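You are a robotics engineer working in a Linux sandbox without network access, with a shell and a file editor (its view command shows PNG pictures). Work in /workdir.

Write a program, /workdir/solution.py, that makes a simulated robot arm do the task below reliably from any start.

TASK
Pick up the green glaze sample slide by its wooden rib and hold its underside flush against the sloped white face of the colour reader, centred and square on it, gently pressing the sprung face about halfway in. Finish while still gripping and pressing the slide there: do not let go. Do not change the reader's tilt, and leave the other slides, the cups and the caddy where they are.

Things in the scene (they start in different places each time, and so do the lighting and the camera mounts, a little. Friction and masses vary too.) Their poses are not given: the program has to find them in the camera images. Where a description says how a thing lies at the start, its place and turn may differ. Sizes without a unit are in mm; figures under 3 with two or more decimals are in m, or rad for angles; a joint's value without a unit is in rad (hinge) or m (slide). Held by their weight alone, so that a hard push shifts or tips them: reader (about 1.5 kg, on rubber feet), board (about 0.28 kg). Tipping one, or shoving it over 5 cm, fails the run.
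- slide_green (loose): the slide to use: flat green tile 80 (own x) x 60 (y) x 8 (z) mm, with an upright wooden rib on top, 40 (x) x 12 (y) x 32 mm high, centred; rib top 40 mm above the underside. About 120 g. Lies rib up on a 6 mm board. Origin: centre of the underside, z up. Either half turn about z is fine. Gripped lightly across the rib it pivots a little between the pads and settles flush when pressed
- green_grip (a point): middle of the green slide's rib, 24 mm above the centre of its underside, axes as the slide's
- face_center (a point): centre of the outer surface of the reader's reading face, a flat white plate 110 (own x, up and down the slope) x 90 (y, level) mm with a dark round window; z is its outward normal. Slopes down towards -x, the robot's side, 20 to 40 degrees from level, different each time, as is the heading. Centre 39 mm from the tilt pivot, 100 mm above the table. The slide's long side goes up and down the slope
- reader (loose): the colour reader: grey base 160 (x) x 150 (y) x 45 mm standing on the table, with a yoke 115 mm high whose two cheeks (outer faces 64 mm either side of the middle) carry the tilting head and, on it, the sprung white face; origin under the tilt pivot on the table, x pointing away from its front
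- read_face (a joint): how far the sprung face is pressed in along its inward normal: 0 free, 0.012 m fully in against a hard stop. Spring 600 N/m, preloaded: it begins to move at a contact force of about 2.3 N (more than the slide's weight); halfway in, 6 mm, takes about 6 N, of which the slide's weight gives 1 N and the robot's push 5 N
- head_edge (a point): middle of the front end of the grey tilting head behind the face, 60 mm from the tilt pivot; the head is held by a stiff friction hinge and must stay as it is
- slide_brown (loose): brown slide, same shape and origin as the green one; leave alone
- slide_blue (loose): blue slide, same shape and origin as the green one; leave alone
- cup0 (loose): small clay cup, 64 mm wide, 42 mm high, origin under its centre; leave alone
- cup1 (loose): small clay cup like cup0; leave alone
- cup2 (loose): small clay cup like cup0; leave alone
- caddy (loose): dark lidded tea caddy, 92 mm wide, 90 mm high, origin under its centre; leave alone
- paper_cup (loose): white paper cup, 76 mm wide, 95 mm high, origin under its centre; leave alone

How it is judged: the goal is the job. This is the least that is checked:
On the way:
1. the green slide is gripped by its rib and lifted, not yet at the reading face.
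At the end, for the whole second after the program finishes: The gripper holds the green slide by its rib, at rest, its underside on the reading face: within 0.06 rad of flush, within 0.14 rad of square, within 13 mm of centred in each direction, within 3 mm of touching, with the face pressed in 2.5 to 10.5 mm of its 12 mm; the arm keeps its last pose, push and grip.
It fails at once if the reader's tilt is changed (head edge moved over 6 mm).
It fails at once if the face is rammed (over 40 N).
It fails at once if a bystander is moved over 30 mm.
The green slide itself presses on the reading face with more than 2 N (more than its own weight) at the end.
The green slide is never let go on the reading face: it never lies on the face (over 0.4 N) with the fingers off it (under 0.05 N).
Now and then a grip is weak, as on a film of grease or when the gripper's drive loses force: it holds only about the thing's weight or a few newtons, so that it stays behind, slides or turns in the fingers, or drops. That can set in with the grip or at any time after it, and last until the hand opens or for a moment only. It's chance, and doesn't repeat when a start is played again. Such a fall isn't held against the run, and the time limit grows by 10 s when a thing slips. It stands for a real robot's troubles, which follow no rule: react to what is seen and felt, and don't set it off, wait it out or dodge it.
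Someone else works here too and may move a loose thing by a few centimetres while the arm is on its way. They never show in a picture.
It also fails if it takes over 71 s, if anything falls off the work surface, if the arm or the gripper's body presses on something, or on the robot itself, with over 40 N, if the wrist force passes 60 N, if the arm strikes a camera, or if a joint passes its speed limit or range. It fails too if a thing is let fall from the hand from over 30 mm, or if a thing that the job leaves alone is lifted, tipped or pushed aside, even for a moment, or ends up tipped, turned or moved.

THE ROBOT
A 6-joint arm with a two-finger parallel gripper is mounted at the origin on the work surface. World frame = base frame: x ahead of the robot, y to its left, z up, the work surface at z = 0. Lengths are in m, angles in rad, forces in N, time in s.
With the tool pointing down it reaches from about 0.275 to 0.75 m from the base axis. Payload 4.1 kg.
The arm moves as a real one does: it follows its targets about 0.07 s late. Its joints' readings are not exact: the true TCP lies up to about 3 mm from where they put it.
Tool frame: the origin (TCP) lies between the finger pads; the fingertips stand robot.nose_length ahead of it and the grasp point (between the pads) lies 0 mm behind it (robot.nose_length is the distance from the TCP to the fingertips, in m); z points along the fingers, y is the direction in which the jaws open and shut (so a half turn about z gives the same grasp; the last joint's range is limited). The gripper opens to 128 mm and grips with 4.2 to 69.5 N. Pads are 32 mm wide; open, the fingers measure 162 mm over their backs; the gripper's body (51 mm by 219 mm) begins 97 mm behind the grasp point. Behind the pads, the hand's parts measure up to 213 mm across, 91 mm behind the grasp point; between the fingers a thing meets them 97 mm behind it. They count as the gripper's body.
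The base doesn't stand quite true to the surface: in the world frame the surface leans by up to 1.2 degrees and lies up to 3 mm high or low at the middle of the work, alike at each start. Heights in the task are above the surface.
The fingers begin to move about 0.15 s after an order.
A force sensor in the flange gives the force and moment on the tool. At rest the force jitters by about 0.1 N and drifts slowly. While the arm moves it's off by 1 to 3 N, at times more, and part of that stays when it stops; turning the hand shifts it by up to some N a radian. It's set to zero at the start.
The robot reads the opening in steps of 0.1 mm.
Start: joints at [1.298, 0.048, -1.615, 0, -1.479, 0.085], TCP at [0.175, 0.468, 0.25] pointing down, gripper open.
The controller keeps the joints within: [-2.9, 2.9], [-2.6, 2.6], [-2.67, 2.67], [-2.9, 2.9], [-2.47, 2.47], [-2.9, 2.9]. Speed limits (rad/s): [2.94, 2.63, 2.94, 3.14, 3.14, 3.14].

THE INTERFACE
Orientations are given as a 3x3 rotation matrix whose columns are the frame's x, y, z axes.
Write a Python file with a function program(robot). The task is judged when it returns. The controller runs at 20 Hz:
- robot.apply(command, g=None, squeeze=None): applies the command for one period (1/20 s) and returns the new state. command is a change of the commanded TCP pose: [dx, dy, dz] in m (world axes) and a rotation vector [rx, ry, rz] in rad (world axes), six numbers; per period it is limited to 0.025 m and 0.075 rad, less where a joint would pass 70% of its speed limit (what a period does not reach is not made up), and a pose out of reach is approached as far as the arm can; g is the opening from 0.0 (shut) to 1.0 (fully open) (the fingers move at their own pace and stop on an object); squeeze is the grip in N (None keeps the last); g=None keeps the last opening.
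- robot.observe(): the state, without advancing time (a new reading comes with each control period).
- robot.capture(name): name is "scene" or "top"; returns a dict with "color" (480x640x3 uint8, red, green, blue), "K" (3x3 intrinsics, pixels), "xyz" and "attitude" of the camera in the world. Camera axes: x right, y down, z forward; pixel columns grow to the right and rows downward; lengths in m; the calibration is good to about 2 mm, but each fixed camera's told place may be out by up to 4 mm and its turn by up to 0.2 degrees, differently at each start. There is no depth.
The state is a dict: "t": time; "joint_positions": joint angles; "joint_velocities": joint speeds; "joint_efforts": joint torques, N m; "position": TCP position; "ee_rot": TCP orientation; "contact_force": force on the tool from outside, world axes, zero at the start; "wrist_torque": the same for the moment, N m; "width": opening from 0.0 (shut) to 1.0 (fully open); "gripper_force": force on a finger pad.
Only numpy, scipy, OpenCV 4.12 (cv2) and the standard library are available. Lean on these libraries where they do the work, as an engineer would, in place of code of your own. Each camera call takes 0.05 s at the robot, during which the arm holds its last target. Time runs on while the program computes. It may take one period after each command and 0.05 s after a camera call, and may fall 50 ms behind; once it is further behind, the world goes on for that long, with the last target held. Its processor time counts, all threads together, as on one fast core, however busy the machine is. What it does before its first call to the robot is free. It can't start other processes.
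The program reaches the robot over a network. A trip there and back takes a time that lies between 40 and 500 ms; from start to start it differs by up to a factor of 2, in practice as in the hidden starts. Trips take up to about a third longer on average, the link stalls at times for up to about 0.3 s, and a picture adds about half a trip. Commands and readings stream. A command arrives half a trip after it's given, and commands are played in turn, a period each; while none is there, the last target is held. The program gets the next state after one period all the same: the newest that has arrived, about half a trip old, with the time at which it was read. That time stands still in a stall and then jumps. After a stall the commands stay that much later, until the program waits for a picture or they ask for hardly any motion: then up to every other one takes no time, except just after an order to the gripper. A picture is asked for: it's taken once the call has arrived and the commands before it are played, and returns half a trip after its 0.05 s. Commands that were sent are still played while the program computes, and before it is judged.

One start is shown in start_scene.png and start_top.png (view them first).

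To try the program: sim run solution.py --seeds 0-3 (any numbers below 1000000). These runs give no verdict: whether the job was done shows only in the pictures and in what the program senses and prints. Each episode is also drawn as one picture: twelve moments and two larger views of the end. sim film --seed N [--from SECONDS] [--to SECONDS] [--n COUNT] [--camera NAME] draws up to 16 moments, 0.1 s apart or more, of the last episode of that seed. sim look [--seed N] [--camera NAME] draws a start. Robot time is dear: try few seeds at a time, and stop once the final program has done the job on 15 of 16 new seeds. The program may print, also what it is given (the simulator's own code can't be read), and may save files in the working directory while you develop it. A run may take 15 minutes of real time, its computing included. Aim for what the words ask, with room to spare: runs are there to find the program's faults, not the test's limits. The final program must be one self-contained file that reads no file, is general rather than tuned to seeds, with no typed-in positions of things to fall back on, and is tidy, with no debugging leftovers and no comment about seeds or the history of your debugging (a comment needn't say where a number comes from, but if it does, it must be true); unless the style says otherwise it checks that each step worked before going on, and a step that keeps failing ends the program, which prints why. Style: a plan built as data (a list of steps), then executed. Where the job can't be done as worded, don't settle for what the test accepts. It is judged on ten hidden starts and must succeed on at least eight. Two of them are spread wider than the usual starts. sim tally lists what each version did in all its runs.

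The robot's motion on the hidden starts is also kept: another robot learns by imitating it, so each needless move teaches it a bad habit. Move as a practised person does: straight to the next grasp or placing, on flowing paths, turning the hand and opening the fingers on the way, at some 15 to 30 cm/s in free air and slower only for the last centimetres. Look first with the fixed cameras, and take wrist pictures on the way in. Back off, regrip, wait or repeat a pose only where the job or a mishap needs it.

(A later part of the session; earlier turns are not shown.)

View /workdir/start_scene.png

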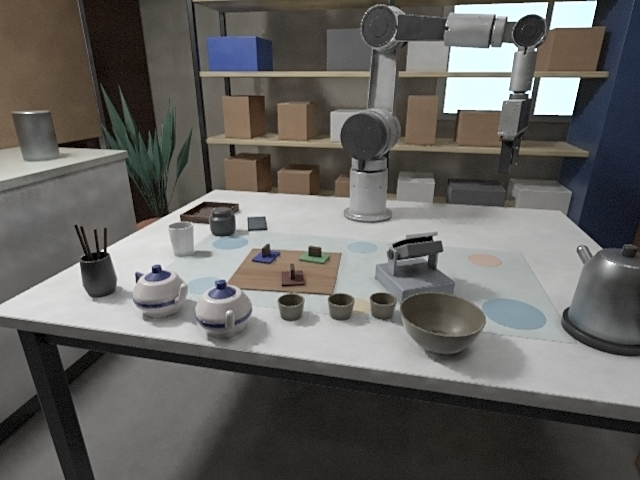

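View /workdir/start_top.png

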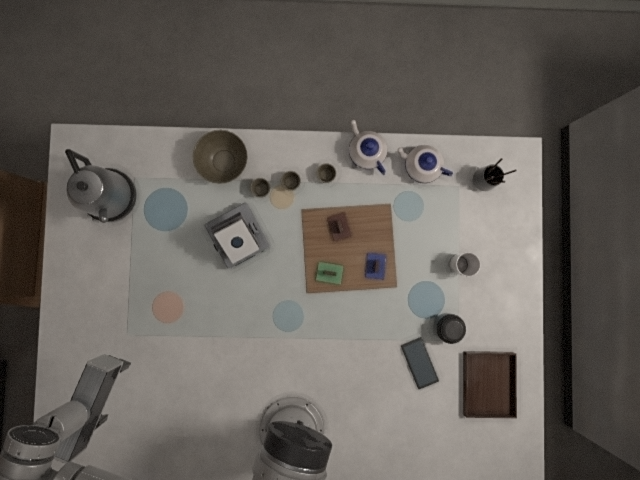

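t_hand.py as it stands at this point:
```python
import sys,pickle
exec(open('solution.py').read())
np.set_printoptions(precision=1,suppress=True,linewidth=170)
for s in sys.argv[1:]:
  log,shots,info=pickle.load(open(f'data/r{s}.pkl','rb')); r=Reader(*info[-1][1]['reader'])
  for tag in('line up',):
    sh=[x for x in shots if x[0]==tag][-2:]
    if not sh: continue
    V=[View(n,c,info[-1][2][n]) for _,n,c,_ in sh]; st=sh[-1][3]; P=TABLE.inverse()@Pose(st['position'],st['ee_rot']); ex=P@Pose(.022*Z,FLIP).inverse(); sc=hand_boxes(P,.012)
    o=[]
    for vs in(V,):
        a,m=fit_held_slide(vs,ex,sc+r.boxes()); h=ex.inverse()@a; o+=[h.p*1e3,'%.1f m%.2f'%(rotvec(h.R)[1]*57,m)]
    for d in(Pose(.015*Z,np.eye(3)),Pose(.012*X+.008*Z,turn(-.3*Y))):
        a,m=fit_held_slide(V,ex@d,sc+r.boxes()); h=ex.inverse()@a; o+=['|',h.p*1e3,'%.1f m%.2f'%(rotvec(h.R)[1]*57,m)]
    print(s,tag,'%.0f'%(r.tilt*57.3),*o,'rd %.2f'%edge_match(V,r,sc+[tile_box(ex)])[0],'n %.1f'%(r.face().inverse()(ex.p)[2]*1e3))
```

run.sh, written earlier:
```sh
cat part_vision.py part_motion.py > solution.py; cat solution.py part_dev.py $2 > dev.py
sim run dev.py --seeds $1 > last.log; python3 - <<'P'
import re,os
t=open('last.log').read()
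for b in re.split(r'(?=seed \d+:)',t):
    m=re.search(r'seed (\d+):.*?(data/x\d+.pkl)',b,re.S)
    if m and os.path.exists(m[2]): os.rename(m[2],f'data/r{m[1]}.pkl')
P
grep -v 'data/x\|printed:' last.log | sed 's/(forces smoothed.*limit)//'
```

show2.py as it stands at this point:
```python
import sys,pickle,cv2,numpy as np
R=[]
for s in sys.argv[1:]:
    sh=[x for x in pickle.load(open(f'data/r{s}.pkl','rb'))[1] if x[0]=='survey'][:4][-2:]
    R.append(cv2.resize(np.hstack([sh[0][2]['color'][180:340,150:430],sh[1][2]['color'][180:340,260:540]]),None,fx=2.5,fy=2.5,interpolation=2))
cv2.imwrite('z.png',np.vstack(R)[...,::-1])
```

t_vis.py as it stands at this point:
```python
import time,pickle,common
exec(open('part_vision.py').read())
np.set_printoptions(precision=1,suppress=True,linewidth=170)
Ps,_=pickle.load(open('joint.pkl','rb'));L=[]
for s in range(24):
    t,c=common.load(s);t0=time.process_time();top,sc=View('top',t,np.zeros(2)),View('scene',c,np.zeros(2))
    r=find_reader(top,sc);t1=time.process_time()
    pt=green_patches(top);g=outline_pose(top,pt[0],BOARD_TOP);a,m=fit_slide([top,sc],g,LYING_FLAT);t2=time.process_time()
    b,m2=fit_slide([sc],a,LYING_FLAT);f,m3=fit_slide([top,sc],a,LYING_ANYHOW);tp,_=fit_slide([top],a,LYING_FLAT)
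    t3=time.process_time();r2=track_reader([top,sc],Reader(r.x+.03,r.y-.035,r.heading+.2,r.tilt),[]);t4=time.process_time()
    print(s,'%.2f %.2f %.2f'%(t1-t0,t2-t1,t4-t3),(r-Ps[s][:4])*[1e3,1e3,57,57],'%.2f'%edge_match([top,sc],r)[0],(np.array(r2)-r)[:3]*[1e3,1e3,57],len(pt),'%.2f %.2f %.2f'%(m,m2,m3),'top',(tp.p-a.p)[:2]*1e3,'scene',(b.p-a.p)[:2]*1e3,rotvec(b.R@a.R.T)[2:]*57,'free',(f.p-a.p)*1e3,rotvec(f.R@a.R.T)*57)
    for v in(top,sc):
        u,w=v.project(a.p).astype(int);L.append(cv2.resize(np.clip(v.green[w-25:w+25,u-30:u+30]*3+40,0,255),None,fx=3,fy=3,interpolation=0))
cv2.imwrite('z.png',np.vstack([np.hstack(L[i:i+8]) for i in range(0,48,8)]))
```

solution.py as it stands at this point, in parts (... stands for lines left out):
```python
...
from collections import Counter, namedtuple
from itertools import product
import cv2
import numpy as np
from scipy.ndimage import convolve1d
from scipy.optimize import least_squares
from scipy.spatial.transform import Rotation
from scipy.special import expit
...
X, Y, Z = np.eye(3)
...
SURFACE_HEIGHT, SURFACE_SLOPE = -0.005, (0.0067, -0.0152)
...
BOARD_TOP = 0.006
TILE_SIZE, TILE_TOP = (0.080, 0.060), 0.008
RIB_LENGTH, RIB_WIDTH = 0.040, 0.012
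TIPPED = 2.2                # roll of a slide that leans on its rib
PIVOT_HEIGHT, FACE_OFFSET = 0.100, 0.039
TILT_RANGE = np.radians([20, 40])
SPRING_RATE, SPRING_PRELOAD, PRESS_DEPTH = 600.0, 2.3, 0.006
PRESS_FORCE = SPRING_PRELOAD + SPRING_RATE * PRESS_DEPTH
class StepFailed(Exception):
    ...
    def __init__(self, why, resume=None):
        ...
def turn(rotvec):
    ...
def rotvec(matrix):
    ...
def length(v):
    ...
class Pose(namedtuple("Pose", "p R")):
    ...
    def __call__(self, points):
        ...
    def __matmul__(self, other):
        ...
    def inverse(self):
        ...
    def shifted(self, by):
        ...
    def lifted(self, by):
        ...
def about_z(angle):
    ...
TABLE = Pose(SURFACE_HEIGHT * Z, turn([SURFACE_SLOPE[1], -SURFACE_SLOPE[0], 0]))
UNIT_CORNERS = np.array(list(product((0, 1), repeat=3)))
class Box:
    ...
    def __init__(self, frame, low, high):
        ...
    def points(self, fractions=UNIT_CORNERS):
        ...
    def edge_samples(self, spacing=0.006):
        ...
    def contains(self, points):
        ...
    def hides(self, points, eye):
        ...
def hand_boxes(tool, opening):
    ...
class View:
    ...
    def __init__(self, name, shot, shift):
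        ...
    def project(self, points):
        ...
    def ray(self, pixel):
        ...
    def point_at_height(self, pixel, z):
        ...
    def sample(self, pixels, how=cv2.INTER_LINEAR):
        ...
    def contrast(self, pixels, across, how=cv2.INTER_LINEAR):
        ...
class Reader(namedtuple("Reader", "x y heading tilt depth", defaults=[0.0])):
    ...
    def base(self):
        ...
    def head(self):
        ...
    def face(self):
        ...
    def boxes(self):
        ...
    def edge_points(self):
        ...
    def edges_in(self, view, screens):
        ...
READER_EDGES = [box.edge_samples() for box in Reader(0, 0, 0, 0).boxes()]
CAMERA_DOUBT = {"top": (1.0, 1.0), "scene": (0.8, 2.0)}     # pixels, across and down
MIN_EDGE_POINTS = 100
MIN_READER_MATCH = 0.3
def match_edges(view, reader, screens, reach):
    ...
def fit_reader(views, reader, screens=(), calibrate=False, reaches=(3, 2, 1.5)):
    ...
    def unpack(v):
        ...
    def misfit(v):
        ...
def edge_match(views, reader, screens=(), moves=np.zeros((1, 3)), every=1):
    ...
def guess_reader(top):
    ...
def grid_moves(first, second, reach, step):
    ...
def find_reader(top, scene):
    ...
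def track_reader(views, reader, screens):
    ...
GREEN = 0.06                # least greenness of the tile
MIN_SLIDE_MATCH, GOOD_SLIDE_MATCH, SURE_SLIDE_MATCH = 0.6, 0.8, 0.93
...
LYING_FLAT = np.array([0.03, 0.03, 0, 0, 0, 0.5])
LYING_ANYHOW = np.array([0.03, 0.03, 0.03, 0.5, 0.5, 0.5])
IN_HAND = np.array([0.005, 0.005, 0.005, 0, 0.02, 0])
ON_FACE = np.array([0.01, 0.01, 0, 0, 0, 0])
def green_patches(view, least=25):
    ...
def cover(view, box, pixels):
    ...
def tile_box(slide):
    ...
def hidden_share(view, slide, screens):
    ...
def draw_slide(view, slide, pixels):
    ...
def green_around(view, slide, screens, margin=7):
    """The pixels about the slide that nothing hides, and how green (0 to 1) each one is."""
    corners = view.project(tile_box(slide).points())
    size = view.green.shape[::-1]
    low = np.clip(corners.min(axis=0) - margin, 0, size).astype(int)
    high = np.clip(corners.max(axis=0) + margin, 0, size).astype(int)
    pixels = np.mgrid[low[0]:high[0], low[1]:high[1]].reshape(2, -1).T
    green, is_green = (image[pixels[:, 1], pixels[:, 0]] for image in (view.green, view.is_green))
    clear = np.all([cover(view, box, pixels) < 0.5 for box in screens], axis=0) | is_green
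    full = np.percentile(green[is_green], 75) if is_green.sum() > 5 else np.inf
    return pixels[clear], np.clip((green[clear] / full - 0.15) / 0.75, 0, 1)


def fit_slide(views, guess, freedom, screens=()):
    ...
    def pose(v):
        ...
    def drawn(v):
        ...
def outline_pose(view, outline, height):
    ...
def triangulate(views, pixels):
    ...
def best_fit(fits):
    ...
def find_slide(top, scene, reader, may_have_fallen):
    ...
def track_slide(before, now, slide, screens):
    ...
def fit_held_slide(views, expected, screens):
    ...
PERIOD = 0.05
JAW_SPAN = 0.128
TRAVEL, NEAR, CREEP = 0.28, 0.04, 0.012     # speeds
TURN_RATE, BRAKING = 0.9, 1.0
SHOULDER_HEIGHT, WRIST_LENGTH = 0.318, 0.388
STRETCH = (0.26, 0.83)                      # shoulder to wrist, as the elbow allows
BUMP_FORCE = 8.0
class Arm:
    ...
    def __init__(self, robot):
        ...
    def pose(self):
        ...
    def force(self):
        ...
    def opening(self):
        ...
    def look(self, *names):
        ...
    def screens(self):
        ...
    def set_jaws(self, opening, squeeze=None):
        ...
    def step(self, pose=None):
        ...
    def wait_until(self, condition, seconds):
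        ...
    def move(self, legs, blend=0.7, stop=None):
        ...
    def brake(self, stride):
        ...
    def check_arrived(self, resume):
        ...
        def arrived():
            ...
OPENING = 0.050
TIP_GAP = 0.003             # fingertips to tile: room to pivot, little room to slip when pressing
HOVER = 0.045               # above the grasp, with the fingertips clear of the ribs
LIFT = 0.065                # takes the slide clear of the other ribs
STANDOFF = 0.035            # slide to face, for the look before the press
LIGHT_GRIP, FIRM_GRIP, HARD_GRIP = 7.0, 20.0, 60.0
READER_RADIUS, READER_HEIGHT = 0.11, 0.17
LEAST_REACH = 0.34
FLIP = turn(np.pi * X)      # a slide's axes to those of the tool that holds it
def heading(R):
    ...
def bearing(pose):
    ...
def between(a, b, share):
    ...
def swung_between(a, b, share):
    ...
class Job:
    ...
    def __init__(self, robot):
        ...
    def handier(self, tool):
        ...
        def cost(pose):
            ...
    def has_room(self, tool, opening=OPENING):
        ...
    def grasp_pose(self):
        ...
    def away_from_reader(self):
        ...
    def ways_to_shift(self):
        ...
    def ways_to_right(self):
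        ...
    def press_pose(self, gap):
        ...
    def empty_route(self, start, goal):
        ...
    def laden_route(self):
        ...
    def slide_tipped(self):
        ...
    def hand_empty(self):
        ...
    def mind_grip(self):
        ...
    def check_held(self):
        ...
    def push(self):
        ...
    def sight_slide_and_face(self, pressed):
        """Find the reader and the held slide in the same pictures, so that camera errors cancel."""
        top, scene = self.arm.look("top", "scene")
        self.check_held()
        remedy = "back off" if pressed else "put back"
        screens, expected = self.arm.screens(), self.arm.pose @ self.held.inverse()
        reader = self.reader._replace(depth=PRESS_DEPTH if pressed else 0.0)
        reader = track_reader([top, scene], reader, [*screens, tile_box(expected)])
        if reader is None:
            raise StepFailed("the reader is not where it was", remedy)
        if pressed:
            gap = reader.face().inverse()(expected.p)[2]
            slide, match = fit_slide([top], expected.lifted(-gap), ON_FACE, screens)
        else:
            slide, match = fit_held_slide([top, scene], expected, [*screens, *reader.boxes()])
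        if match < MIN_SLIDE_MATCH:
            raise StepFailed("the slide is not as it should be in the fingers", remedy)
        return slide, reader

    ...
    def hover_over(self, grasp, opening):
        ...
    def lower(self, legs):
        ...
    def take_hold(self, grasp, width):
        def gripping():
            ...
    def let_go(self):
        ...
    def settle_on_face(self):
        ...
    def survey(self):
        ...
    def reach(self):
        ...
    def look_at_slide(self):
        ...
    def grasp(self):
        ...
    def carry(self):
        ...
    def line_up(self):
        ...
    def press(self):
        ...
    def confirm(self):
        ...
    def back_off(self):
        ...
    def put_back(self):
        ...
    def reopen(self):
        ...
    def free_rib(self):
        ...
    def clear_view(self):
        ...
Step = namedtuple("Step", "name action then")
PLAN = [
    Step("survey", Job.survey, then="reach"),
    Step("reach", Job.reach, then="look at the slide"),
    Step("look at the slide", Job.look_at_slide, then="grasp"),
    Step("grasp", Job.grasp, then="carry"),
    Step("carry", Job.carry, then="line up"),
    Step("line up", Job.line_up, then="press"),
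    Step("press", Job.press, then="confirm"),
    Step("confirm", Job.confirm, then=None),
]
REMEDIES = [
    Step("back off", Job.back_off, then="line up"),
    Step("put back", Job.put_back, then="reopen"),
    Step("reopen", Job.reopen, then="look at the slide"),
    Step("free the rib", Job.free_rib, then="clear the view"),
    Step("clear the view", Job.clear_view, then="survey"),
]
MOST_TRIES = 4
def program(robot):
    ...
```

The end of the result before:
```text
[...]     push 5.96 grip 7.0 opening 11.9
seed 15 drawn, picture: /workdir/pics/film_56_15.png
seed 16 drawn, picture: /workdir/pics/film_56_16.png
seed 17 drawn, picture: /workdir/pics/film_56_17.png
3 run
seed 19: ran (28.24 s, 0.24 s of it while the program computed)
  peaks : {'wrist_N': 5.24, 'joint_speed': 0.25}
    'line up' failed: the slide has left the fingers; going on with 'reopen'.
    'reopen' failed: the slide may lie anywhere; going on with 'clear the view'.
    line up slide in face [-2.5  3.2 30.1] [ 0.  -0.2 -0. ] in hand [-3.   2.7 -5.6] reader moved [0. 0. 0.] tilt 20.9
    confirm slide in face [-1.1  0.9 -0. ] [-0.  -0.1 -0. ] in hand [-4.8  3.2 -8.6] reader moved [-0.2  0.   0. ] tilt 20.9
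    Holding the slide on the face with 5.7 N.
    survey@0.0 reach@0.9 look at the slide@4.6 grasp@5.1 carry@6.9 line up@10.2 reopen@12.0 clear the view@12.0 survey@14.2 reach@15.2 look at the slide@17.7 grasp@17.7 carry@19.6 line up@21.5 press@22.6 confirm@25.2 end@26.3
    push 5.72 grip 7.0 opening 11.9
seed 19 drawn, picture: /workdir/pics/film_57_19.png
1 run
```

```bash
cd /workdir; cat > t_conf.py <<'E'
import sys,pickle
exec(open('solution.py').read())
np.set_printoptions(precision=1,suppress=True);R=[]
for s in sys.argv[1:]:
    log,shots,info=pickle.load(open(f'data/r{s}.pkl','rb')); r=Reader(*info[-1][1]['reader'])._replace(depth=.006)
    _,n,c,st=[x for x in shots if x[0]=='confirm'][-2]; v=View(n,c,info[-1][2][n]); P=TABLE.inverse()@Pose(st['position'],st['ee_rot']); ex=P@Pose(*info[-1][1]['held']).inverse(); sc=hand_boxes(P,.012)
    ex=ex.lifted(-r.face().inverse()(ex.p)[2]); a,m=fit_slide([v],ex,ON_FACE,sc); print(s,r.face().inverse()(a.p)*1e3,'%.2f'%m)
    u,w=v.project(r.face().p).astype(int); im=c['color'][w-22:w+22,u-22:u+22]; im=cv2.resize(np.clip(im*(230/np.percentile(im,99)),0,255).astype(np.uint8),None,fx=8,fy=8,interpolation=2)
    for q in (v.project(tile_box(r.face()).points())-[u-22,w-22]+.5)*8: cv2.circle(im,tuple(q.astype(int)),2,(255,0,0),-1)
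    px,g=green_around(v,ex,sc); M=np.full((480,640,3),(0,0,120),np.uint8); M[px[:,1],px[:,0]]=np.c_[draw_slide(v,ex,px),g,0*g]*255
    R.append(np.vstack([im,cv2.resize(M[w-22:w+22,u-22:u+22],None,fx=8,fy=8,interpolation=0)]))
cv2.imwrite('z.png',np.hstack(R[:5])[...,::-1])
E
python3 t_conf.py 17 11 12 7 10 15 19 4 5 6 9 14
```

View /workdir/z.png

```text
17 [-8.1  2.7 -0. ] 0.92
11 [-4.9  0.4  0. ] 0.96
12 [-3.4  3.2 -0. ] 0.94
7 [-2.4  2.5 -0. ] 0.96
10 [ 0.2  3.4 -0. ] 0.95
15 [ 0.5  1.5 -0. ] 0.96
19 [-1.3  1.  -0. ] 0.96
4 [ 0.2  1.2 -0. ] 0.96
5 [ 0.3  0.5 -0. ] 0.94
6 [0.4 1.9 0. ] 0.95
9 [-2.2  2.3 -0. ] 0.94
14 [-0.9  2.1 -0. ] 0.95
```

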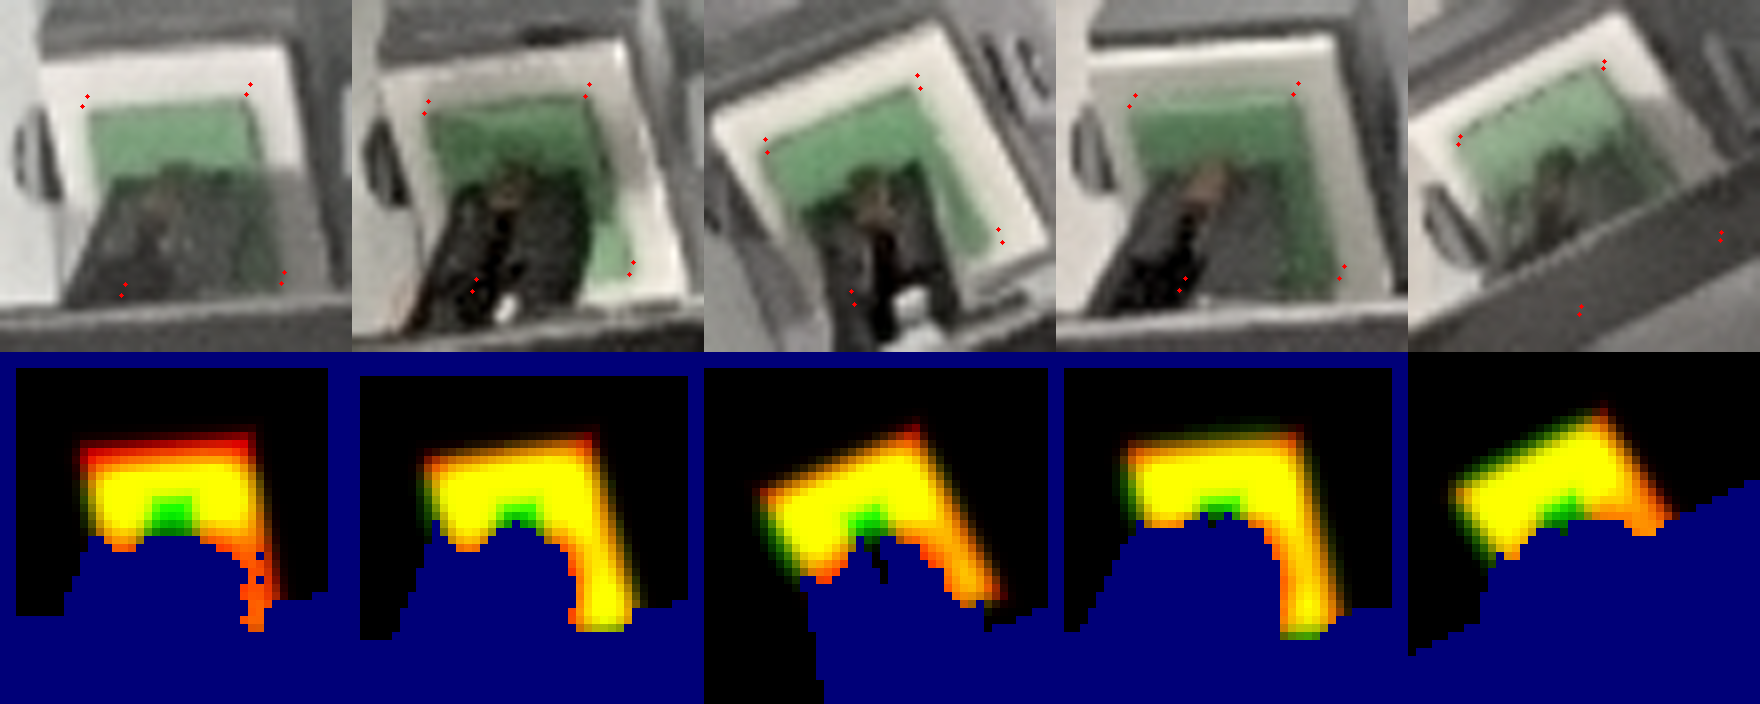

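```bash
cd /workdir; python3 - <<'E'
s=open('part_vision.py').read()
s=s.replace('''    clear = np.all([cover(view, box, pixels) < 0.5 for box in screens], axis=0) | is_green
''','''    in_front = is_green & (view.name == "scene")    # seen from the side, the tile overlaps the fingers
    clear = np.all([cover(view, box, pixels) < 0.5 for box in screens], axis=0) | in_front
''')
open('part_vision.py','w').write(s)
s=open('part_motion.py').read()
s=s.replace('''            slide, match = fit_slide([top], expected.lifted(-gap), ON_FACE, screens)''','''            about_rib = Box(expected, (-25, -12, 7), (25, 12, 40))
            slide, match = fit_slide([top], expected.lifted(-gap), ON_FACE, [*screens, about_rib])''')
open('part_motion.py','w').write(s)
E
cat part_vision.py part_motion.py > solution.py; sed -i 's/sc=hand_boxes(P,.012)/sc=hand_boxes(P,.012)+[Box(ex,(-25,-12,7),(25,12,40))]/' t_conf.py; python3 t_conf.py 17 11 12 7 10 15 19 4 5 6 9 14; python3 t_hand.py 0 1 2 4 5 6 7 9 10 15 17 19 | cut -d'|' -f1; sed -n '/^# -* the job/,$p' solution.py
```

```text
17 [-7.5  2.3 -0. ] 0.94
11 [-4.4  0.5  0. ] 0.97
12 [-2.7  3.3 -0. ] 0.97
7 [-2.   2.5 -0. ] 0.97
10 [ 1.   3.3 -0. ] 0.97
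15 [1.  1.2 0. ] 0.97
19 [-0.7  0.8 -0. ] 0.98
4 [ 0.9  1.2 -0. ] 0.97
5 [1.  0.5 0. ] 0.97
6 [0.8 1.9 0. ] 0.95
9 [-1.5  2.3 -0. ] 0.97
14 [-0.   2.1 -0. ] 0.97
0 line up 23 [ 1.6 -0.2 -1.2] -3.1 m0.95 
1 line up 29 [-1.1  2.4  3.1] 0.6 m0.94 
2 line up 30 [-1.2  0.9 -1. ] -1.5 m0.94 
4 line up 39 [ 3.4 -0.1  4.1] 0.7 m0.95 
5 line up 25 [-2.1 -0.4  1. ] -1.2 m0.93 
6 line up 22 [-1.9 -0.5  2. ] -1.2 m0.94 
7 line up 33 [-0.2 -0.8  0.4] -1.8 m0.97 
9 line up 35 [-0.6  0.  -0.3] -1.2 m0.96 
10 line up 27 [ 3.4 -0.6 -0.3] -1.4 m0.93 
15 line up 29 [-2.7  1.4 -0.6] 1.9 m0.95 
17 line up 29 [ 0.2  1.5 -3. ] -1.9 m0.93 
19 line up 21 [-3.   2.7 -5.7] -0.2 m0.95 
# ---------------------------------------------------------------- the job

OPENING = 0.050
TIP_GAP = 0.003             # fingertips to tile: room to pivot, little room to slip when pressing
HOVER = 0.045               # above the grasp, with the fingertips clear of the ribs
LIFT = 0.065                # takes the slide clear of the other ribs
STANDOFF = 0.035            # slide to face, for the look before the press
LIGHT_GRIP, FIRM_GRIP, HARD_GRIP = 7.0, 20.0, 60.0
READER_RADIUS, READER_HEIGHT = 0.11, 0.17
LEAST_REACH = 0.34
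FLIP = turn(np.pi * X)      # a slide's axes to those of the tool that holds it


def heading(R):
    return np.arctan2(R[1, 0], R[0, 0])


def bearing(pose):
    return np.arctan2(pose.p[1], pose.p[0])


def between(a, b, share):
    """A pose on the way from a to b: its z leans over the shortest way while it twists about it."""
    axis = np.cross(a.R[:, 2], b.R[:, 2])
    lean = axis / np.sinc(np.arctan2(length(axis), a.R[:, 2] @ b.R[:, 2]) / np.pi)
    twist = rotvec((turn(lean) @ a.R).T @ b.R)
    return Pose(a.p + share * (b.p - a.p), turn(share * lean) @ a.R @ turn(share * twist))


def swung_between(a, b, share):
    """Like `between`, but swinging about the base, which keeps a tilted wrist off the base's axis."""
    sweep = bearing(b) - bearing(a)
    return about_z(share * sweep) @ between(a, about_z(-sweep) @ b, share)


class Job:
    """What is known so far, and the steps."""

    def __init__(self, robot):
        self.arm = Arm(robot)
        self.grip = Pose((TILE_TOP + TIP_GAP + robot.nose_length) * Z, FLIP)    # tool in slide frame
        self.held = self.grip                                                   # the same, as seen
        self.reader = self.slide = self.scene = self.free_force = None
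        self.handled = False

    # Poses and paths.

    def handier(self, tool):
        """Of the two half turns, the one nearer the reader's heading that the last joint allows."""
        def cost(pose):
            return abs(heading(pose.R) - bearing(pose)) > 2.6, abs(heading(pose.R) - self.reader.heading)

        return min(tool, tool @ about_z(np.pi), key=cost)

    def has_room(self, tool, opening=OPENING):
        """Whether the arm reaches this pose with the hand clear of the reader."""
        hand = np.vstack([box.points(box.edge_samples()[0]) for box in hand_boxes(tool, opening)])
        stretch = length(tool.lifted(-WRIST_LENGTH).p - SHOULDER_HEIGHT * Z)
        return STRETCH[0] < stretch < STRETCH[1] and not any(b.contains(hand).any() for b in self.reader.boxes())

    def grasp_pose(self):
        return self.handier(self.slide @ self.grip)

    def away_from_reader(self):
        away = (self.slide.p - self.reader.base().p) * [1, 1, 0]
        return away / length(away)

    def ways_to_shift(self):
        """(width, grasp, release): by the rib's ends, away from the reader."""
        away = self.away_from_reader()
        grasp = self.handier(self.slide @ about_z(np.pi / 2) @ self.grip)
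        for distance in np.arange(0.02, 0.12, 0.01):
            if self.has_room(self.grasp_pose().shifted((distance - 0.015) * away)):
                yield RIB_LENGTH, grasp, grasp.shifted(distance * away + 0.002 * Z)

    def ways_to_right(self):
        """(width, grasp, release): by the tile's ends, rolled over its low edge until it settles flat."""
        level = np.abs(self.slide.R[2, :2]).argmin()
        up = self.slide.R[:, 1 - level] * np.sign(self.slide.R[2, 1 - level])
        axis = np.cross(self.slide.R[:, 2], up) * [1, 1, 0]
        axis /= length(axis)
        hold = self.slide(TILE_TOP / 2 * Z) + 0.01 * up
        foot = hold - (TILE_SIZE[1 - level] / 2 + 0.01) * up
        upright = np.column_stack([np.cross(Z, axis), axis, -Z])
        for spin, lean in product((0, 0.7, -0.7, 1.4, -1.4), (0.6, 0.4, 0.8, 0.1)):
            grasp, roll = self.handier(Pose(hold, turn(-lean * axis) @ upright)), turn(spin * Z) @ turn(1.15 * axis)
            place = foot + roll @ (hold - foot) + 0.008 * Z + 0.02 * self.away_from_reader()
            yield TILE_SIZE[level], grasp, Pose(place, roll @ grasp.R)

    def press_pose(self, gap):
        return self.reader.face().lifted(gap) @ self.held

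    def empty_route(self, start, goal):
        """Legs for the empty hand: straight, but round the robot's base and over the reader."""
        legs = []
        for share in np.linspace(0, 1, 11):
            p, R = between(start, goal, share)
            p[:2] *= max(1, LEAST_REACH / length(p[:2]))
            spare = length(p[:2] - self.reader[:2]) - READER_RADIUS - 0.05
            p[2] = max(p[2], READER_HEIGHT + 0.04 - max(spare, 0))
            legs.append((Pose(p, R), TRAVEL))
        return [*legs, (goal, TRAVEL)]

    def laden_route(self):
        """Legs in an arc from above the slide's place to above the face."""
        start, goal = self.grasp_pose().lifted(-LIFT), self.press_pose(STANDOFF + 0.025)
        summit = max(1 - (READER_RADIUS + 0.02) / length((goal.p - start.p)[:2]), 0.3)
        heights = start.p[2], goal.p[2] + 0.01, goal.p[2]
        legs = []
        for share in np.linspace(0, 1, 11):
            p, R = swung_between(start, goal, share)
            p[2] = np.interp(share, (0, summit, 1), heights)
            legs.append((Pose(p, R), TRAVEL))
        return legs

    # Senses.

    def slide_tipped(self):
        return self.slide.R[2, 2] < 0.65

    def hand_empty(self):
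        return self.arm.opening < RIB_WIDTH - 0.004

    def mind_grip(self):
        """Squeeze harder if the pads' force sags; True once the slide is gone."""
        if self.arm.state["gripper_force"] < 0.6 * FIRM_GRIP:
            self.arm.set_jaws(0, HARD_GRIP)
        return self.hand_empty()

    def check_held(self):
        if self.hand_empty():
            raise StepFailed("the slide has left the fingers", "reopen")

    def push(self):
        """The force between slide and face."""
        return self.arm.force @ self.reader.face().R[:, 2] - self.free_force

    def sight_slide_and_face(self, pressed):
        """Find the reader and the held slide in the same pictures, so that camera errors cancel."""
        top, scene = self.arm.look("top", "scene")
        self.check_held()
        remedy = "back off" if pressed else "put back"
        screens, expected = self.arm.screens(), self.arm.pose @ self.held.inverse()
        reader = self.reader._replace(depth=PRESS_DEPTH if pressed else 0.0)
        reader = track_reader([top, scene], reader, [*screens, tile_box(expected)])
        if reader is None:
            raise StepFailed("the reader is not where it was", remedy)
        if pressed:
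            gap = reader.face().inverse()(expected.p)[2]
            about_rib = Box(expected, (-25, -12, 7), (25, 12, 40))
            slide, match = fit_slide([top], expected.lifted(-gap), ON_FACE, [*screens, about_rib])
        else:
            slide, match = fit_held_slide([top, scene], expected, [*screens, *reader.boxes()])
        if match < MIN_SLIDE_MATCH:
            raise StepFailed("the slide is not as it should be in the fingers", remedy)
        return slide, reader

    # Motions that several steps share.

    def hover_over(self, grasp, opening):
        hover = grasp.lifted(-HOVER)
        self.arm.set_jaws(opening)
        self.arm.move([*self.empty_route(self.arm.target, hover.lifted(-0.025)), (hover, 0.1)])

    def lower(self, legs):
        """Move along the legs, but stop and ease off at a push against the fingers. True if there is none."""
        arm, rest = self.arm, self.arm.force
        free = arm.move(legs, blend=0.6, stop=lambda: (rest - arm.force) @ arm.target.R[:, 2] > BUMP_FORCE)
        if not free:
            arm.step(arm.pose.lifted(-0.002))
        return free

    def take_hold(self, grasp, width):
        def gripping():
            return abs(arm.opening - width) < 0.002 and arm.state["gripper_force"] > 0.6 * FIRM_GRIP

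        arm, self.handled = self.arm, True
        if not self.lower([(grasp.lifted(-HOVER), 0.12), (grasp.lifted(-0.012), 0.1), (grasp, NEAR)]):
            raise StepFailed("the fingers met something on the way down", "reopen")
        arm.set_jaws(0, FIRM_GRIP)
        arm.wait_until(lambda: gripping() or self.hand_empty(), 2)
        if not gripping():
            raise StepFailed("the fingers have no firm hold", "reopen")

    def let_go(self):
        arm, width = self.arm, self.arm.opening
        opening = np.clip(width + 0.03, OPENING, JAW_SPAN)
        arm.set_jaws(opening, FIRM_GRIP)
        if not self.hand_empty() and not arm.wait_until(lambda: arm.opening > opening - 0.015, 2):
            raise StepFailed("the hand does not open")

    def settle_on_face(self):
        """Move along the normal to where, by the spring's rate, the push will be right."""
        arm, normal = self.arm, self.reader.face().R[:, 2]
        gap = (arm.target.p - self.press_pose(0).p) @ normal
        speed, steady, eased = 0.0, 0, False
        for tick in range(round(8 / PERIOD)):
            self.check_held()
            at, lack = (arm.pose.p - self.press_pose(0).p) @ normal, PRESS_FORCE - self.push()
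            if at < -0.02:
                raise StepFailed("the face does not push back", "put back")
            if not eased and self.push() > 0.7 * SPRING_PRELOAD:
                arm.set_jaws(0, LIGHT_GRIP)     # lets the slide pivot flush
                eased = True
            steady = steady + 1 if abs(lack) < 0.6 else 0
            if steady == 6:
                return
            goal = at - np.clip(lack / SPRING_RATE, -0.008, 0.008)
            wanted = np.clip(4 * (gap - goal), -NEAR, CREEP)
            if not eased:
                wanted = max(wanted, np.clip(4 * (gap - 0.008), 0, NEAR))
            speed = min(wanted, speed + 0.15 * PERIOD)
            gap -= speed * PERIOD
            ahead = arm.target.shifted(-speed * PERIOD * normal)
            arm.step(between(ahead, self.press_pose(gap), min(0.04 * (tick + 1), 1)))
        raise StepFailed("the push does not settle", "back off")

    # Steps.

    def survey(self):
        top, self.scene = self.arm.look("top", "scene")
        known = self.reader and track_reader([top, self.scene], self.reader, self.arm.screens())
        self.reader = known or find_reader(top, self.scene)
        if self.reader is None:
            raise StepFailed("the reader is not to be seen", "survey")
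        self.arm.shifts = {view.name: view.shift for view in (top, self.scene)}
        self.slide = find_slide(top, self.scene, self.reader, self.handled)
        if self.slide is None:
            raise StepFailed("the green slide is not to be seen", "survey")
        if self.slide_tipped() or not self.has_room(self.grasp_pose()):
            raise StepFailed("the hand can't get at the rib", "free the rib")

    def reach(self):
        self.hover_over(self.grasp_pose(), OPENING)

    def look_at_slide(self):
        if hidden_share(self.scene, self.slide, self.reader.boxes()) < 0.3:
            scene, = self.arm.look("scene")
            self.slide = track_slide(self.scene, scene, self.slide, self.arm.screens())
        self.arm.check_arrived("clear the view")
        if self.slide is None:
            raise StepFailed("the slide is not where it was", "clear the view")

    def grasp(self):
        self.held = self.grip
        self.take_hold(self.grasp_pose(), RIB_WIDTH)

    def carry(self):
        (clear, _), *arc = self.laden_route()
        self.arm.move([(clear, 0.2), *arc, (self.press_pose(STANDOFF), 0.1)], stop=self.mind_grip)
        self.check_held()

    def line_up(self):
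        slide, self.reader = self.sight_slide_and_face(pressed=False)
        seen = slide.inverse() @ self.arm.pose
        self.arm.check_arrived("put back")
        if length(seen.p - self.grip.p) > 0.015 or length(rotvec(seen.R @ FLIP)) > 0.2:
            raise StepFailed("the slide has slipped in the fingers", "put back")
        self.held = Pose(np.append(seen.p[:2], max(seen.p[2], self.grip.p[2])), FLIP)

    def press(self):
        arm, normal = self.arm, self.reader.face().R[:, 2]
        start, gap = arm.target, (arm.target.p - self.press_pose(0).p) @ normal
        if length(start.p - self.press_pose(gap).p) > 0.01:
            arm.move([(self.press_pose(gap), 0.12)], blend=0.6)
        self.free_force = arm.force @ normal
        self.settle_on_face()

    def confirm(self):
        slide, reader = self.sight_slide_and_face(pressed=True)
        offset = reader.face().inverse() @ slide
        if np.abs(offset.p[:2]).max() > 0.009 or length(rotvec(offset.R)) > 0.06:
            raise StepFailed("the slide is not centred and square on the face", "back off")
        self.arm.step()
        if abs(self.push() - PRESS_FORCE) > 0.9:
            self.settle_on_face()
        self.check_held()

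    # Remedies.

    def back_off(self):
        self.arm.set_jaws(0, FIRM_GRIP)
        self.arm.move([(self.arm.target.lifted(-STANDOFF), 0.08)], stop=self.hand_empty)
        self.check_held()

    def put_back(self):
        """Set the slide down where it lay; in a light grip it gives way as it lands."""
        arm, grasp = self.arm, self.grasp_pose()
        arm.set_jaws(0, FIRM_GRIP)
        arm.move([(arm.target.lifted(-0.02), 0.1), *reversed(self.laden_route()), (grasp.lifted(-HOVER), 0.1)],
                 stop=self.hand_empty)
        self.check_held()
        arm.check_arrived(None)
        arm.set_jaws(0, LIGHT_GRIP)
        self.lower([(grasp.lifted(-0.001), NEAR)])

    def reopen(self):
        """Open the hand and, if it is still near the slide's place, hover there for a new grasp."""
        hover = self.grasp_pose().lifted(-HOVER)
        way = self.arm.target.inverse() @ hover
        self.let_go()
        if length(way.p) > 0.15 or length(rotvec(way.R)) > 1 or self.slide.R[2, 2] < 0.98:
            raise StepFailed("the slide may lie anywhere", "clear the view")
        self.arm.move([(hover, 0.15)])

    def free_rib(self):
        """Right a slide that has tipped over, or shift one that lies too near the reader."""
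        ways = self.ways_to_right() if self.slide_tipped() else self.ways_to_shift()
        for width, grasp, release in ways:
            if all(self.has_room(pose.lifted(-back), width + 0.03)
                   for pose, back in product((grasp, release), (0, HOVER))):
                break
        else:
            raise StepFailed("the slide lies where the hand has no room to take it")
        self.hover_over(grasp, width + 0.03)
        self.arm.check_arrived("clear the view")
        self.take_hold(grasp, width)
        self.arm.move([(between(grasp, release, 0.3).shifted(0.015 * Z), 0.1), (release, 0.1)])
        self.let_go()

    def clear_view(self):
        """Take the hand up and aside, out of the cameras' way."""
        clear = self.arm.target.shifted(0.03 * Z)
        aside = about_z(bearing(clear) + 0.5) @ Pose(LEAST_REACH * X + (READER_HEIGHT + 0.06) * Z, FLIP)
        self.arm.move([(clear, 0.15), *self.empty_route(clear, aside)])


Step = namedtuple("Step", "name action then")
PLAN = [
    Step("survey", Job.survey, then="reach"),
    Step("reach", Job.reach, then="look at the slide"),
    Step("look at the slide", Job.look_at_slide, then="grasp"),
    Step("grasp", Job.grasp, then="carry"),
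    Step("carry", Job.carry, then="line up"),
    Step("line up", Job.line_up, then="press"),
    Step("press", Job.press, then="confirm"),
    Step("confirm", Job.confirm, then=None),
]
REMEDIES = [
    Step("back off", Job.back_off, then="line up"),
    Step("put back", Job.put_back, then="reopen"),
    Step("reopen", Job.reopen, then="look at the slide"),
    Step("free the rib", Job.free_rib, then="clear the view"),
    Step("clear the view", Job.clear_view, then="survey"),
]
MOST_TRIES = 4


def program(robot):
    job, failures = Job(robot), Counter()
    steps = {step.name: step for step in PLAN + REMEDIES}
    step = PLAN[0]
    while step:
        try:
            step.action(job)
            step = steps.get(step.then)
        except StepFailed as failure:
            failures[step.name] += 1
            if failure.resume is None or failures[step.name] == MOST_TRIES:
                print(f"Giving up at '{step.name}': {failure}.")
                return
            print(f"'{step.name}' failed: {failure}; going on with '{failure.resume}'.")
            step = steps[failure.resume]
    print(f"Holding the slide on the face with {job.push():.1f} N.")
```

```bash
cd /workdir; python3 - <<'E'
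def rep(s,a,b):
    assert s.count(a)==1,(s.count(a),a); return s.replace(a,b)
s=open('part_motion.py').read()
s=rep(s,"def mind_grip(self):","def mind_grip(self, squeeze=FIRM_GRIP):")
s=rep(s,'''["gripper_force"] < 0.6 * FIRM_GRIP''','''["gripper_force"] < 0.6 * squeeze''')
s=rep(s,'''        if self.hand_empty():
            raise StepFailed("the slide has left''','''        if self.mind_grip(LIGHT_GRIP):
            raise StepFailed("the slide has left''')
s=rep(s,'''                eased = True
''','''                eased = True
            if not eased and at > 0.015:
                self.free_force += 0.1 * self.push()    # follow the sensor's zero while in free air
''')
s=s.replace("eased","touched")
s=rep(s,'''        if length(start.p - self.press_pose(gap).p) > 0.01:
            arm.move([(self.press_pose(gap), 0.12)], blend=0.6)
        self.free_force = arm.force @ normal
''','''        self.free_force = arm.force @ normal
        if length(arm.target.p - self.press_pose(gap).p) > 0.01:
            arm.move([(self.press_pose(max(gap, 0.02)), 0.12)], blend=0.6)
''')
s=rep(s,"start, gap = arm.target, (arm","gap = (arm")
s=rep(s,'self.arm.check_arrived("put back")','self.arm.check_arrived("line up")')
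s=rep(s,'''        self.arm.step()
        if abs(self.push() - PRESS_FORCE) > 0.9:
            self.settle_on_face()
        self.check_held()
''','''        self.arm.step()
        if abs(self.push() - PRESS_FORCE) > 0.9 or self.arm.state["gripper_force"] < 0.6 * LIGHT_GRIP:
            self.settle_on_face()
''').replace("> 0.009 or","> 0.01 or")
s=rep(s,'''        self.slide = find_slide(top, self.scene, self.reader, self.handled)
        if self.slide is None:
            raise StepFailed("the green slide is not to be seen", "survey")
''','''        slide = find_slide(top, self.scene, self.reader, self.handled)
        if slide is None:
            raise StepFailed("the green slide is not to be seen", "survey")
        unmoved = self.slide is not None and length(slide.p - self.slide.p) < 0.005
        behind_reader = hidden_share(self.scene, slide, self.reader.boxes()) > 0.3
        self.slide, self.out_of_sight = slide, behind_reader or (self.out_of_sight and unmoved)
''')
a=s.index("    def look_at_slide");b=s.index("    def grasp(self)")
s=s[:a]+'''    def look_at_slide(self):
        """The slide may have been moved; under the hand only the scene camera can see it."""
        if not self.out_of_sight:
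            scene, = self.arm.look("scene")
            slide = track_slide(self.scene, scene, self.slide, self.arm.screens())
            if slide is None:
                self.out_of_sight = True
                raise StepFailed("the slide is not to be seen where it was", "clear the view")
            if slide is not self.slide and not self.has_room(slide @ self.grip):
                raise StepFailed("the slide now lies too near the reader", "clear the view")
            self.slide = slide
        self.arm.check_arrived("clear the view")

'''+s[b:]
s=rep(s,"        self.handled = False\n","        self.handled = self.out_of_sight = False\n")
s=rep(s,"if length(way.p) > 0.15 or","if self.out_of_sight or length(way.p) > 0.15 or")
open('part_motion.py','w').write(s)
E
bash run.sh 100-115 | grep -v 'drawn\|survey@\|Holding' | cut -c1-170
```

```text
seed 100: ran (16.2 s, 0.23 s of it while the program computed)
  peaks : {'wrist_N': 5.32, 'joint_speed': 0.25}
    line up slide in face [ 3.5 -0.5 38.7] [ 0.  -2.9 -0. ] in hand [ 1.4 -0.6  2.6] reader moved [-0.1  0.3 -0. ] tilt 39.4
    confirm slide in face [-0.3  3.6 -0. ] [-0.  -0.1 -0. ] in hand [-0.8  2.7 -0.7] reader moved [-0.  -0.1  0. ] tilt 39.4
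    push 5.81 grip 7.0 opening 11.9
seed 101: ran (17.46 s, 0.16 s of it while the program computed)
  peaks : {'wrist_N': 4.88, 'joint_speed': 0.25}
    line up slide in face [ 2.  -0.6 35.9] [-0.  -5.5 -0.1] in hand [ 1.2 -1.1 -0.2] reader moved [0.4 0.1 0.1] tilt 27.0
    confirm slide in face [-4.   2.8 -0. ] [ 0.  -0.1  0. ] in hand [-5.6  1.5  0.4] reader moved [-0.   0.1 -0.1] tilt 27.0
    push 5.88 grip 7.0 opening 11.9
seed 102: ran (16.46 s, 0.22 s of it while the program computed)
  peaks : {'wrist_N': 4.59, 'joint_speed': 0.27}
    line up slide in face [-0.3  0.2 36.5] [-0.  -2.1 -0.1] in hand [-1.1 -0.6  0.8] reader moved [ 0.1 -0.1  0.1] tilt 32.1
    confirm slide in face [-1.6  2.6 -0. ] [ 0.1 -0.1  0.1] in hand [-4.4  1.4 -2.9] reader moved [-0.3 -0.1 -0.1] tilt 32.1
    push 5.62 grip 7.0 opening 11.9
seed 103: ran (30.65 s, 1.52 s of it while the program computed)
  peaks : {'wrist_N': 6.54, 'joint_speed': 0.22}
    line up slide in face [  9.2 -15.3  41.8] [ 0.  -1.   0.1] in hand [8.  2.  6.5] reader moved [17.5  2.  -0.1] tilt 18.7
    confirm slide in face [-21.    7.4  -0. ] [ 0.1 -0.1  0.4] in hand [-19.3   2.4 -37.1] reader moved [-7.1  6.1 -0.4] tilt 18.7
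    'confirm' failed: the slide is not centred and square on the face; going on with 'back off'.
    line up slide in face [ 4.8 13.3 72.1] [-2.8 -0.7 -7.9] in hand [8.4 2.4 5.6] reader moved [-8.2  2.8  8.4] tilt 18.7
    confirm slide in face [-19.9   1.8  -0. ] [ 0.3 -0.1  0.9] in hand [-11.8   4.5 -26.3] reader moved [-0.1  0.1 -1. ] tilt 18.7
    'confirm' failed: the slide is not centred and square on the face; going on with 'back off'.
    line up slide in face [-1.4  0.2 61.6] [0.2 1.7 0.5] in hand [7.4 2.4 6. ] reader moved [-0.3 -0.5 -0.6] tilt 18.7
    confirm slide in face [-19.9   2.8   0. ] [ 1.6 -0.1  4.8] in hand [-12.4   4.2 -26.8] reader moved [-3.5  0.2 -5.1] tilt 18.7
    'confirm' failed: the slide is not centred and square on the face; going on with 'back off'.
    line up slide in face [-6.7 -0.9 63.9] [0.1 1.7 0.4] in hand [7.3 2.2 5.9] reader moved [ 1.6 -6.2 -0.4] tilt 18.7
    confirm slide in face [-14.4  -5.1   0. ] [ 1.4 -0.1  4.2] in hand [-12.    5.1 -25.8] reader moved [ 5.3  6.5 -4.4] tilt 18.7
    Giving up at 'confirm': the slide is not centred and square on the face.
    push 4.76 grip 6.9 opening 12.2
seed 104: ran (17.32 s, 0.23 s of it while the program computed)
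  peaks : {'wrist_N': 5.3, 'joint_speed': 0.25}
    line up slide in face [ 1.8  3.4 37.9] [ 0.1 -1.   0.1] in hand [1.1 2.9 2.3] reader moved [ 0.2 -0.2 -0.1] tilt 24.5
    confirm slide in face [-0.1  1.3 -0. ] [ 0.  -0.1  0.1] in hand [-0.6  4.   2.7] reader moved [-0.7  0.  -0.1] tilt 24.5
    push 5.82 grip 7.0 opening 11.9
seed 105: ran (17.47 s, 0.22 s of it while the program computed)
  peaks : {'wrist_N': 4.87, 'joint_speed': 0.25}
    line up slide in face [ 3.6 -0.9 34. ] [ 0.  -3.4  0. ] in hand [ 3.  -1.4 -1.3] reader moved [ 0.1 -0.1 -0. ] tilt 31.9
    confirm slide in face [ 0.4  1.4 -0. ] [-0.  -0.1  0. ] in hand [ 1.3 -0.1 -3.7] reader moved [-0.1  0.  -0. ] tilt 31.9
    push 5.52 grip 7.0 opening 11.9
seed 106: ran (16.46 s, 0.16 s of it while the program computed)
  peaks : {'wrist_N': 4.28, 'joint_speed': 0.29}
    line up slide in face [ 1.3 -1.9 34.8] [-0.  -5.  -0.2] in hand [ 0.6 -2.5 -1. ] reader moved [ 0.  -0.1  0.1] tilt 25.0
    confirm slide in face [0.2 2.6 0. ] [ 0.  -0.1  0. ] in hand [-1.8 -0.4 -2.3] reader moved [-0.2  0.  -0. ] tilt 25.0
    push 5.79 grip 7.0 opening 11.9
seed 107: ran (16.87 s, 0.23 s of it while the program computed)
  peaks : {'wrist_N': 4.59, 'joint_speed': 0.37}
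    line up slide in face [ 2.2 -3.2 35.9] [-0.1  1.3 -0.3] in hand [ 1.  -4.1  0.2] reader moved [-0.1 -0.   0.3] tilt 38.4
    confirm slide in face [-5.7  3.3 -0. ] [ 0.1 -0.1  0.1] in hand [-5.1 -1.2 -4. ] reader moved [-0.1  0.2 -0.1] tilt 38.4
    push 5.18 grip 7.0 opening 11.9
seed 108: ran (16.21 s, 0.24 s of it while the program computed)
  peaks : {'wrist_N': 4.65, 'joint_speed': 0.28}
    line up slide in face [ 1.   0.5 36. ] [ 0.  -2.4  0. ] in hand [0.2 0.5 0.1] reader moved [-0.   0.  -0.1] tilt 21.7
    confirm slide in face [1.3 1.  0. ] [ 0.  -0.1  0. ] in hand [ 0.1  1.2 -1. ] reader moved [ 0.1  0.  -0. ] tilt 21.7
    push 5.75 grip 7.0 opening 11.9
seed 109: ran (16.37 s, 0.39 s of it while the program computed)
  peaks : {'wrist_N': 4.51, 'joint_speed': 0.29}
    line up slide in face [-2.4 -1.2 47. ] [-0.   1.3 -0.1] in hand [-3.1 -1.5 11.1] reader moved [0.2 0.  0.1] tilt 22.2
    confirm slide in face [-2.3  3.7 -0. ] [-0.  -0.1 -0. ] in hand [-6.   1.9 -3. ] reader moved [-0.2 -0.   0. ] tilt 22.2
    push 5.80 grip 7.0 opening 11.9
seed 110: ran (15.87 s, 0.32 s of it while the program computed)
  peaks : {'wrist_N': 4.63, 'joint_speed': 0.37}
    line up slide in face [-1.7  3.7 39.9] [-0.  -2.5 -0.1] in hand [-3.3  3.6  3.8] reader moved [ 0.1 -0.   0. ] tilt 36.5
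    confirm slide in face [ 0.   1.5 -0. ] [ 0.  -0.1  0. ] in hand [-4.8  4.7  1.5] reader moved [-0.1 -0.  -0. ] tilt 36.5
    push 5.80 grip 7.0 opening 11.9
seed 111: ran (17.41 s, 0.17 s of it while the program computed)
  peaks : {'wrist_N': 5.04, 'joint_speed': 0.33}
    line up slide in face [ 1.8 -1.7 38.1] [-0.1 -6.3 -0.1] in hand [ 0.6 -1.9  1.9] reader moved [0.1 0.1 0.2] tilt 29.6
    confirm slide in face [1.4 1.  0. ] [ 0.1 -0.1  0.1] in hand [-1.  -1.2  4. ] reader moved [-0.1 -0.2 -0.1] tilt 29.6
    push 6.00 grip 2.6 opening 12.0
seed 112: ran (15.67 s, 0.25 s of it while the program computed)
  peaks : {'wrist_N': 5.33, 'joint_speed': 0.34}
    line up slide in face [-1.   1.1 35.4] [-0.  -0.8 -0.1] in hand [-1.6  0.6 -0.4] reader moved [ 0.2 -0.   0.1] tilt 23.8
    confirm slide in face [-0.   0.8 -0. ] [ 0.1 -0.1  0.1] in hand [-2.4  1.2  0.6] reader moved [-0.1  0.1 -0.1] tilt 23.8
    push 5.45 grip 7.0 opening 11.9
seed 113: ran (16.25 s, 0.24 s of it while the program computed)
  peaks : {'wrist_N': 4.62, 'joint_speed': 0.34}
    line up slide in face [ 0.8 -0.8 35.5] [-0.1 -1.6 -0.2] in hand [-0.2 -1.  -0.4] reader moved [ 0.1 -0.   0.2] tilt 23.3
    confirm slide in face [1.5 1.6 0. ] [ 0.  -0.1  0. ] in hand [-0.3  0.4 -2.3] reader moved [-0.3 -0.  -0. ] tilt 23.3
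    push 5.63 grip 7.0 opening 11.9
seed 114: ran (15.82 s, 0.24 s of it while the program computed)
  peaks : {'wrist_N': 7.33, 'joint_speed': 0.26}
    line up slide in face [ 2.5  0.6 37.1] [ 0.1 -4.   0.1] in hand [1.4 0.7 1.1] reader moved [ 0.1  0.1 -0.1] tilt 28.4
    confirm slide in face [1.2 0.8 0. ] [ 0.1 -0.1  0.1] in hand [ 0.3  1.2 -1. ] reader moved [ 0.  -0.1 -0.1] tilt 28.4
    push 5.78 grip 7.0 opening 11.9
seed 115: ran (15.69 s, 0.21 s of it while the program computed)
  peaks : {'wrist_N': 4.28, 'joint_speed': 0.45}
    line up slide in face [ 5.2 -1.9 30.3] [-0.  -3.8 -0.1] in hand [ 4.1 -2.6 -5.6] reader moved [-0.1 -0.   0.1] tilt 27.8
    confirm slide in face [0.6 1.9 0. ] [ 0.1 -0.1  0.1] in hand [ 2.1 -1.1 -8.2] reader moved [-0.3  0.1 -0.1] tilt 27.8
    push 5.81 grip 7.0 opening 11.9
16 run
```

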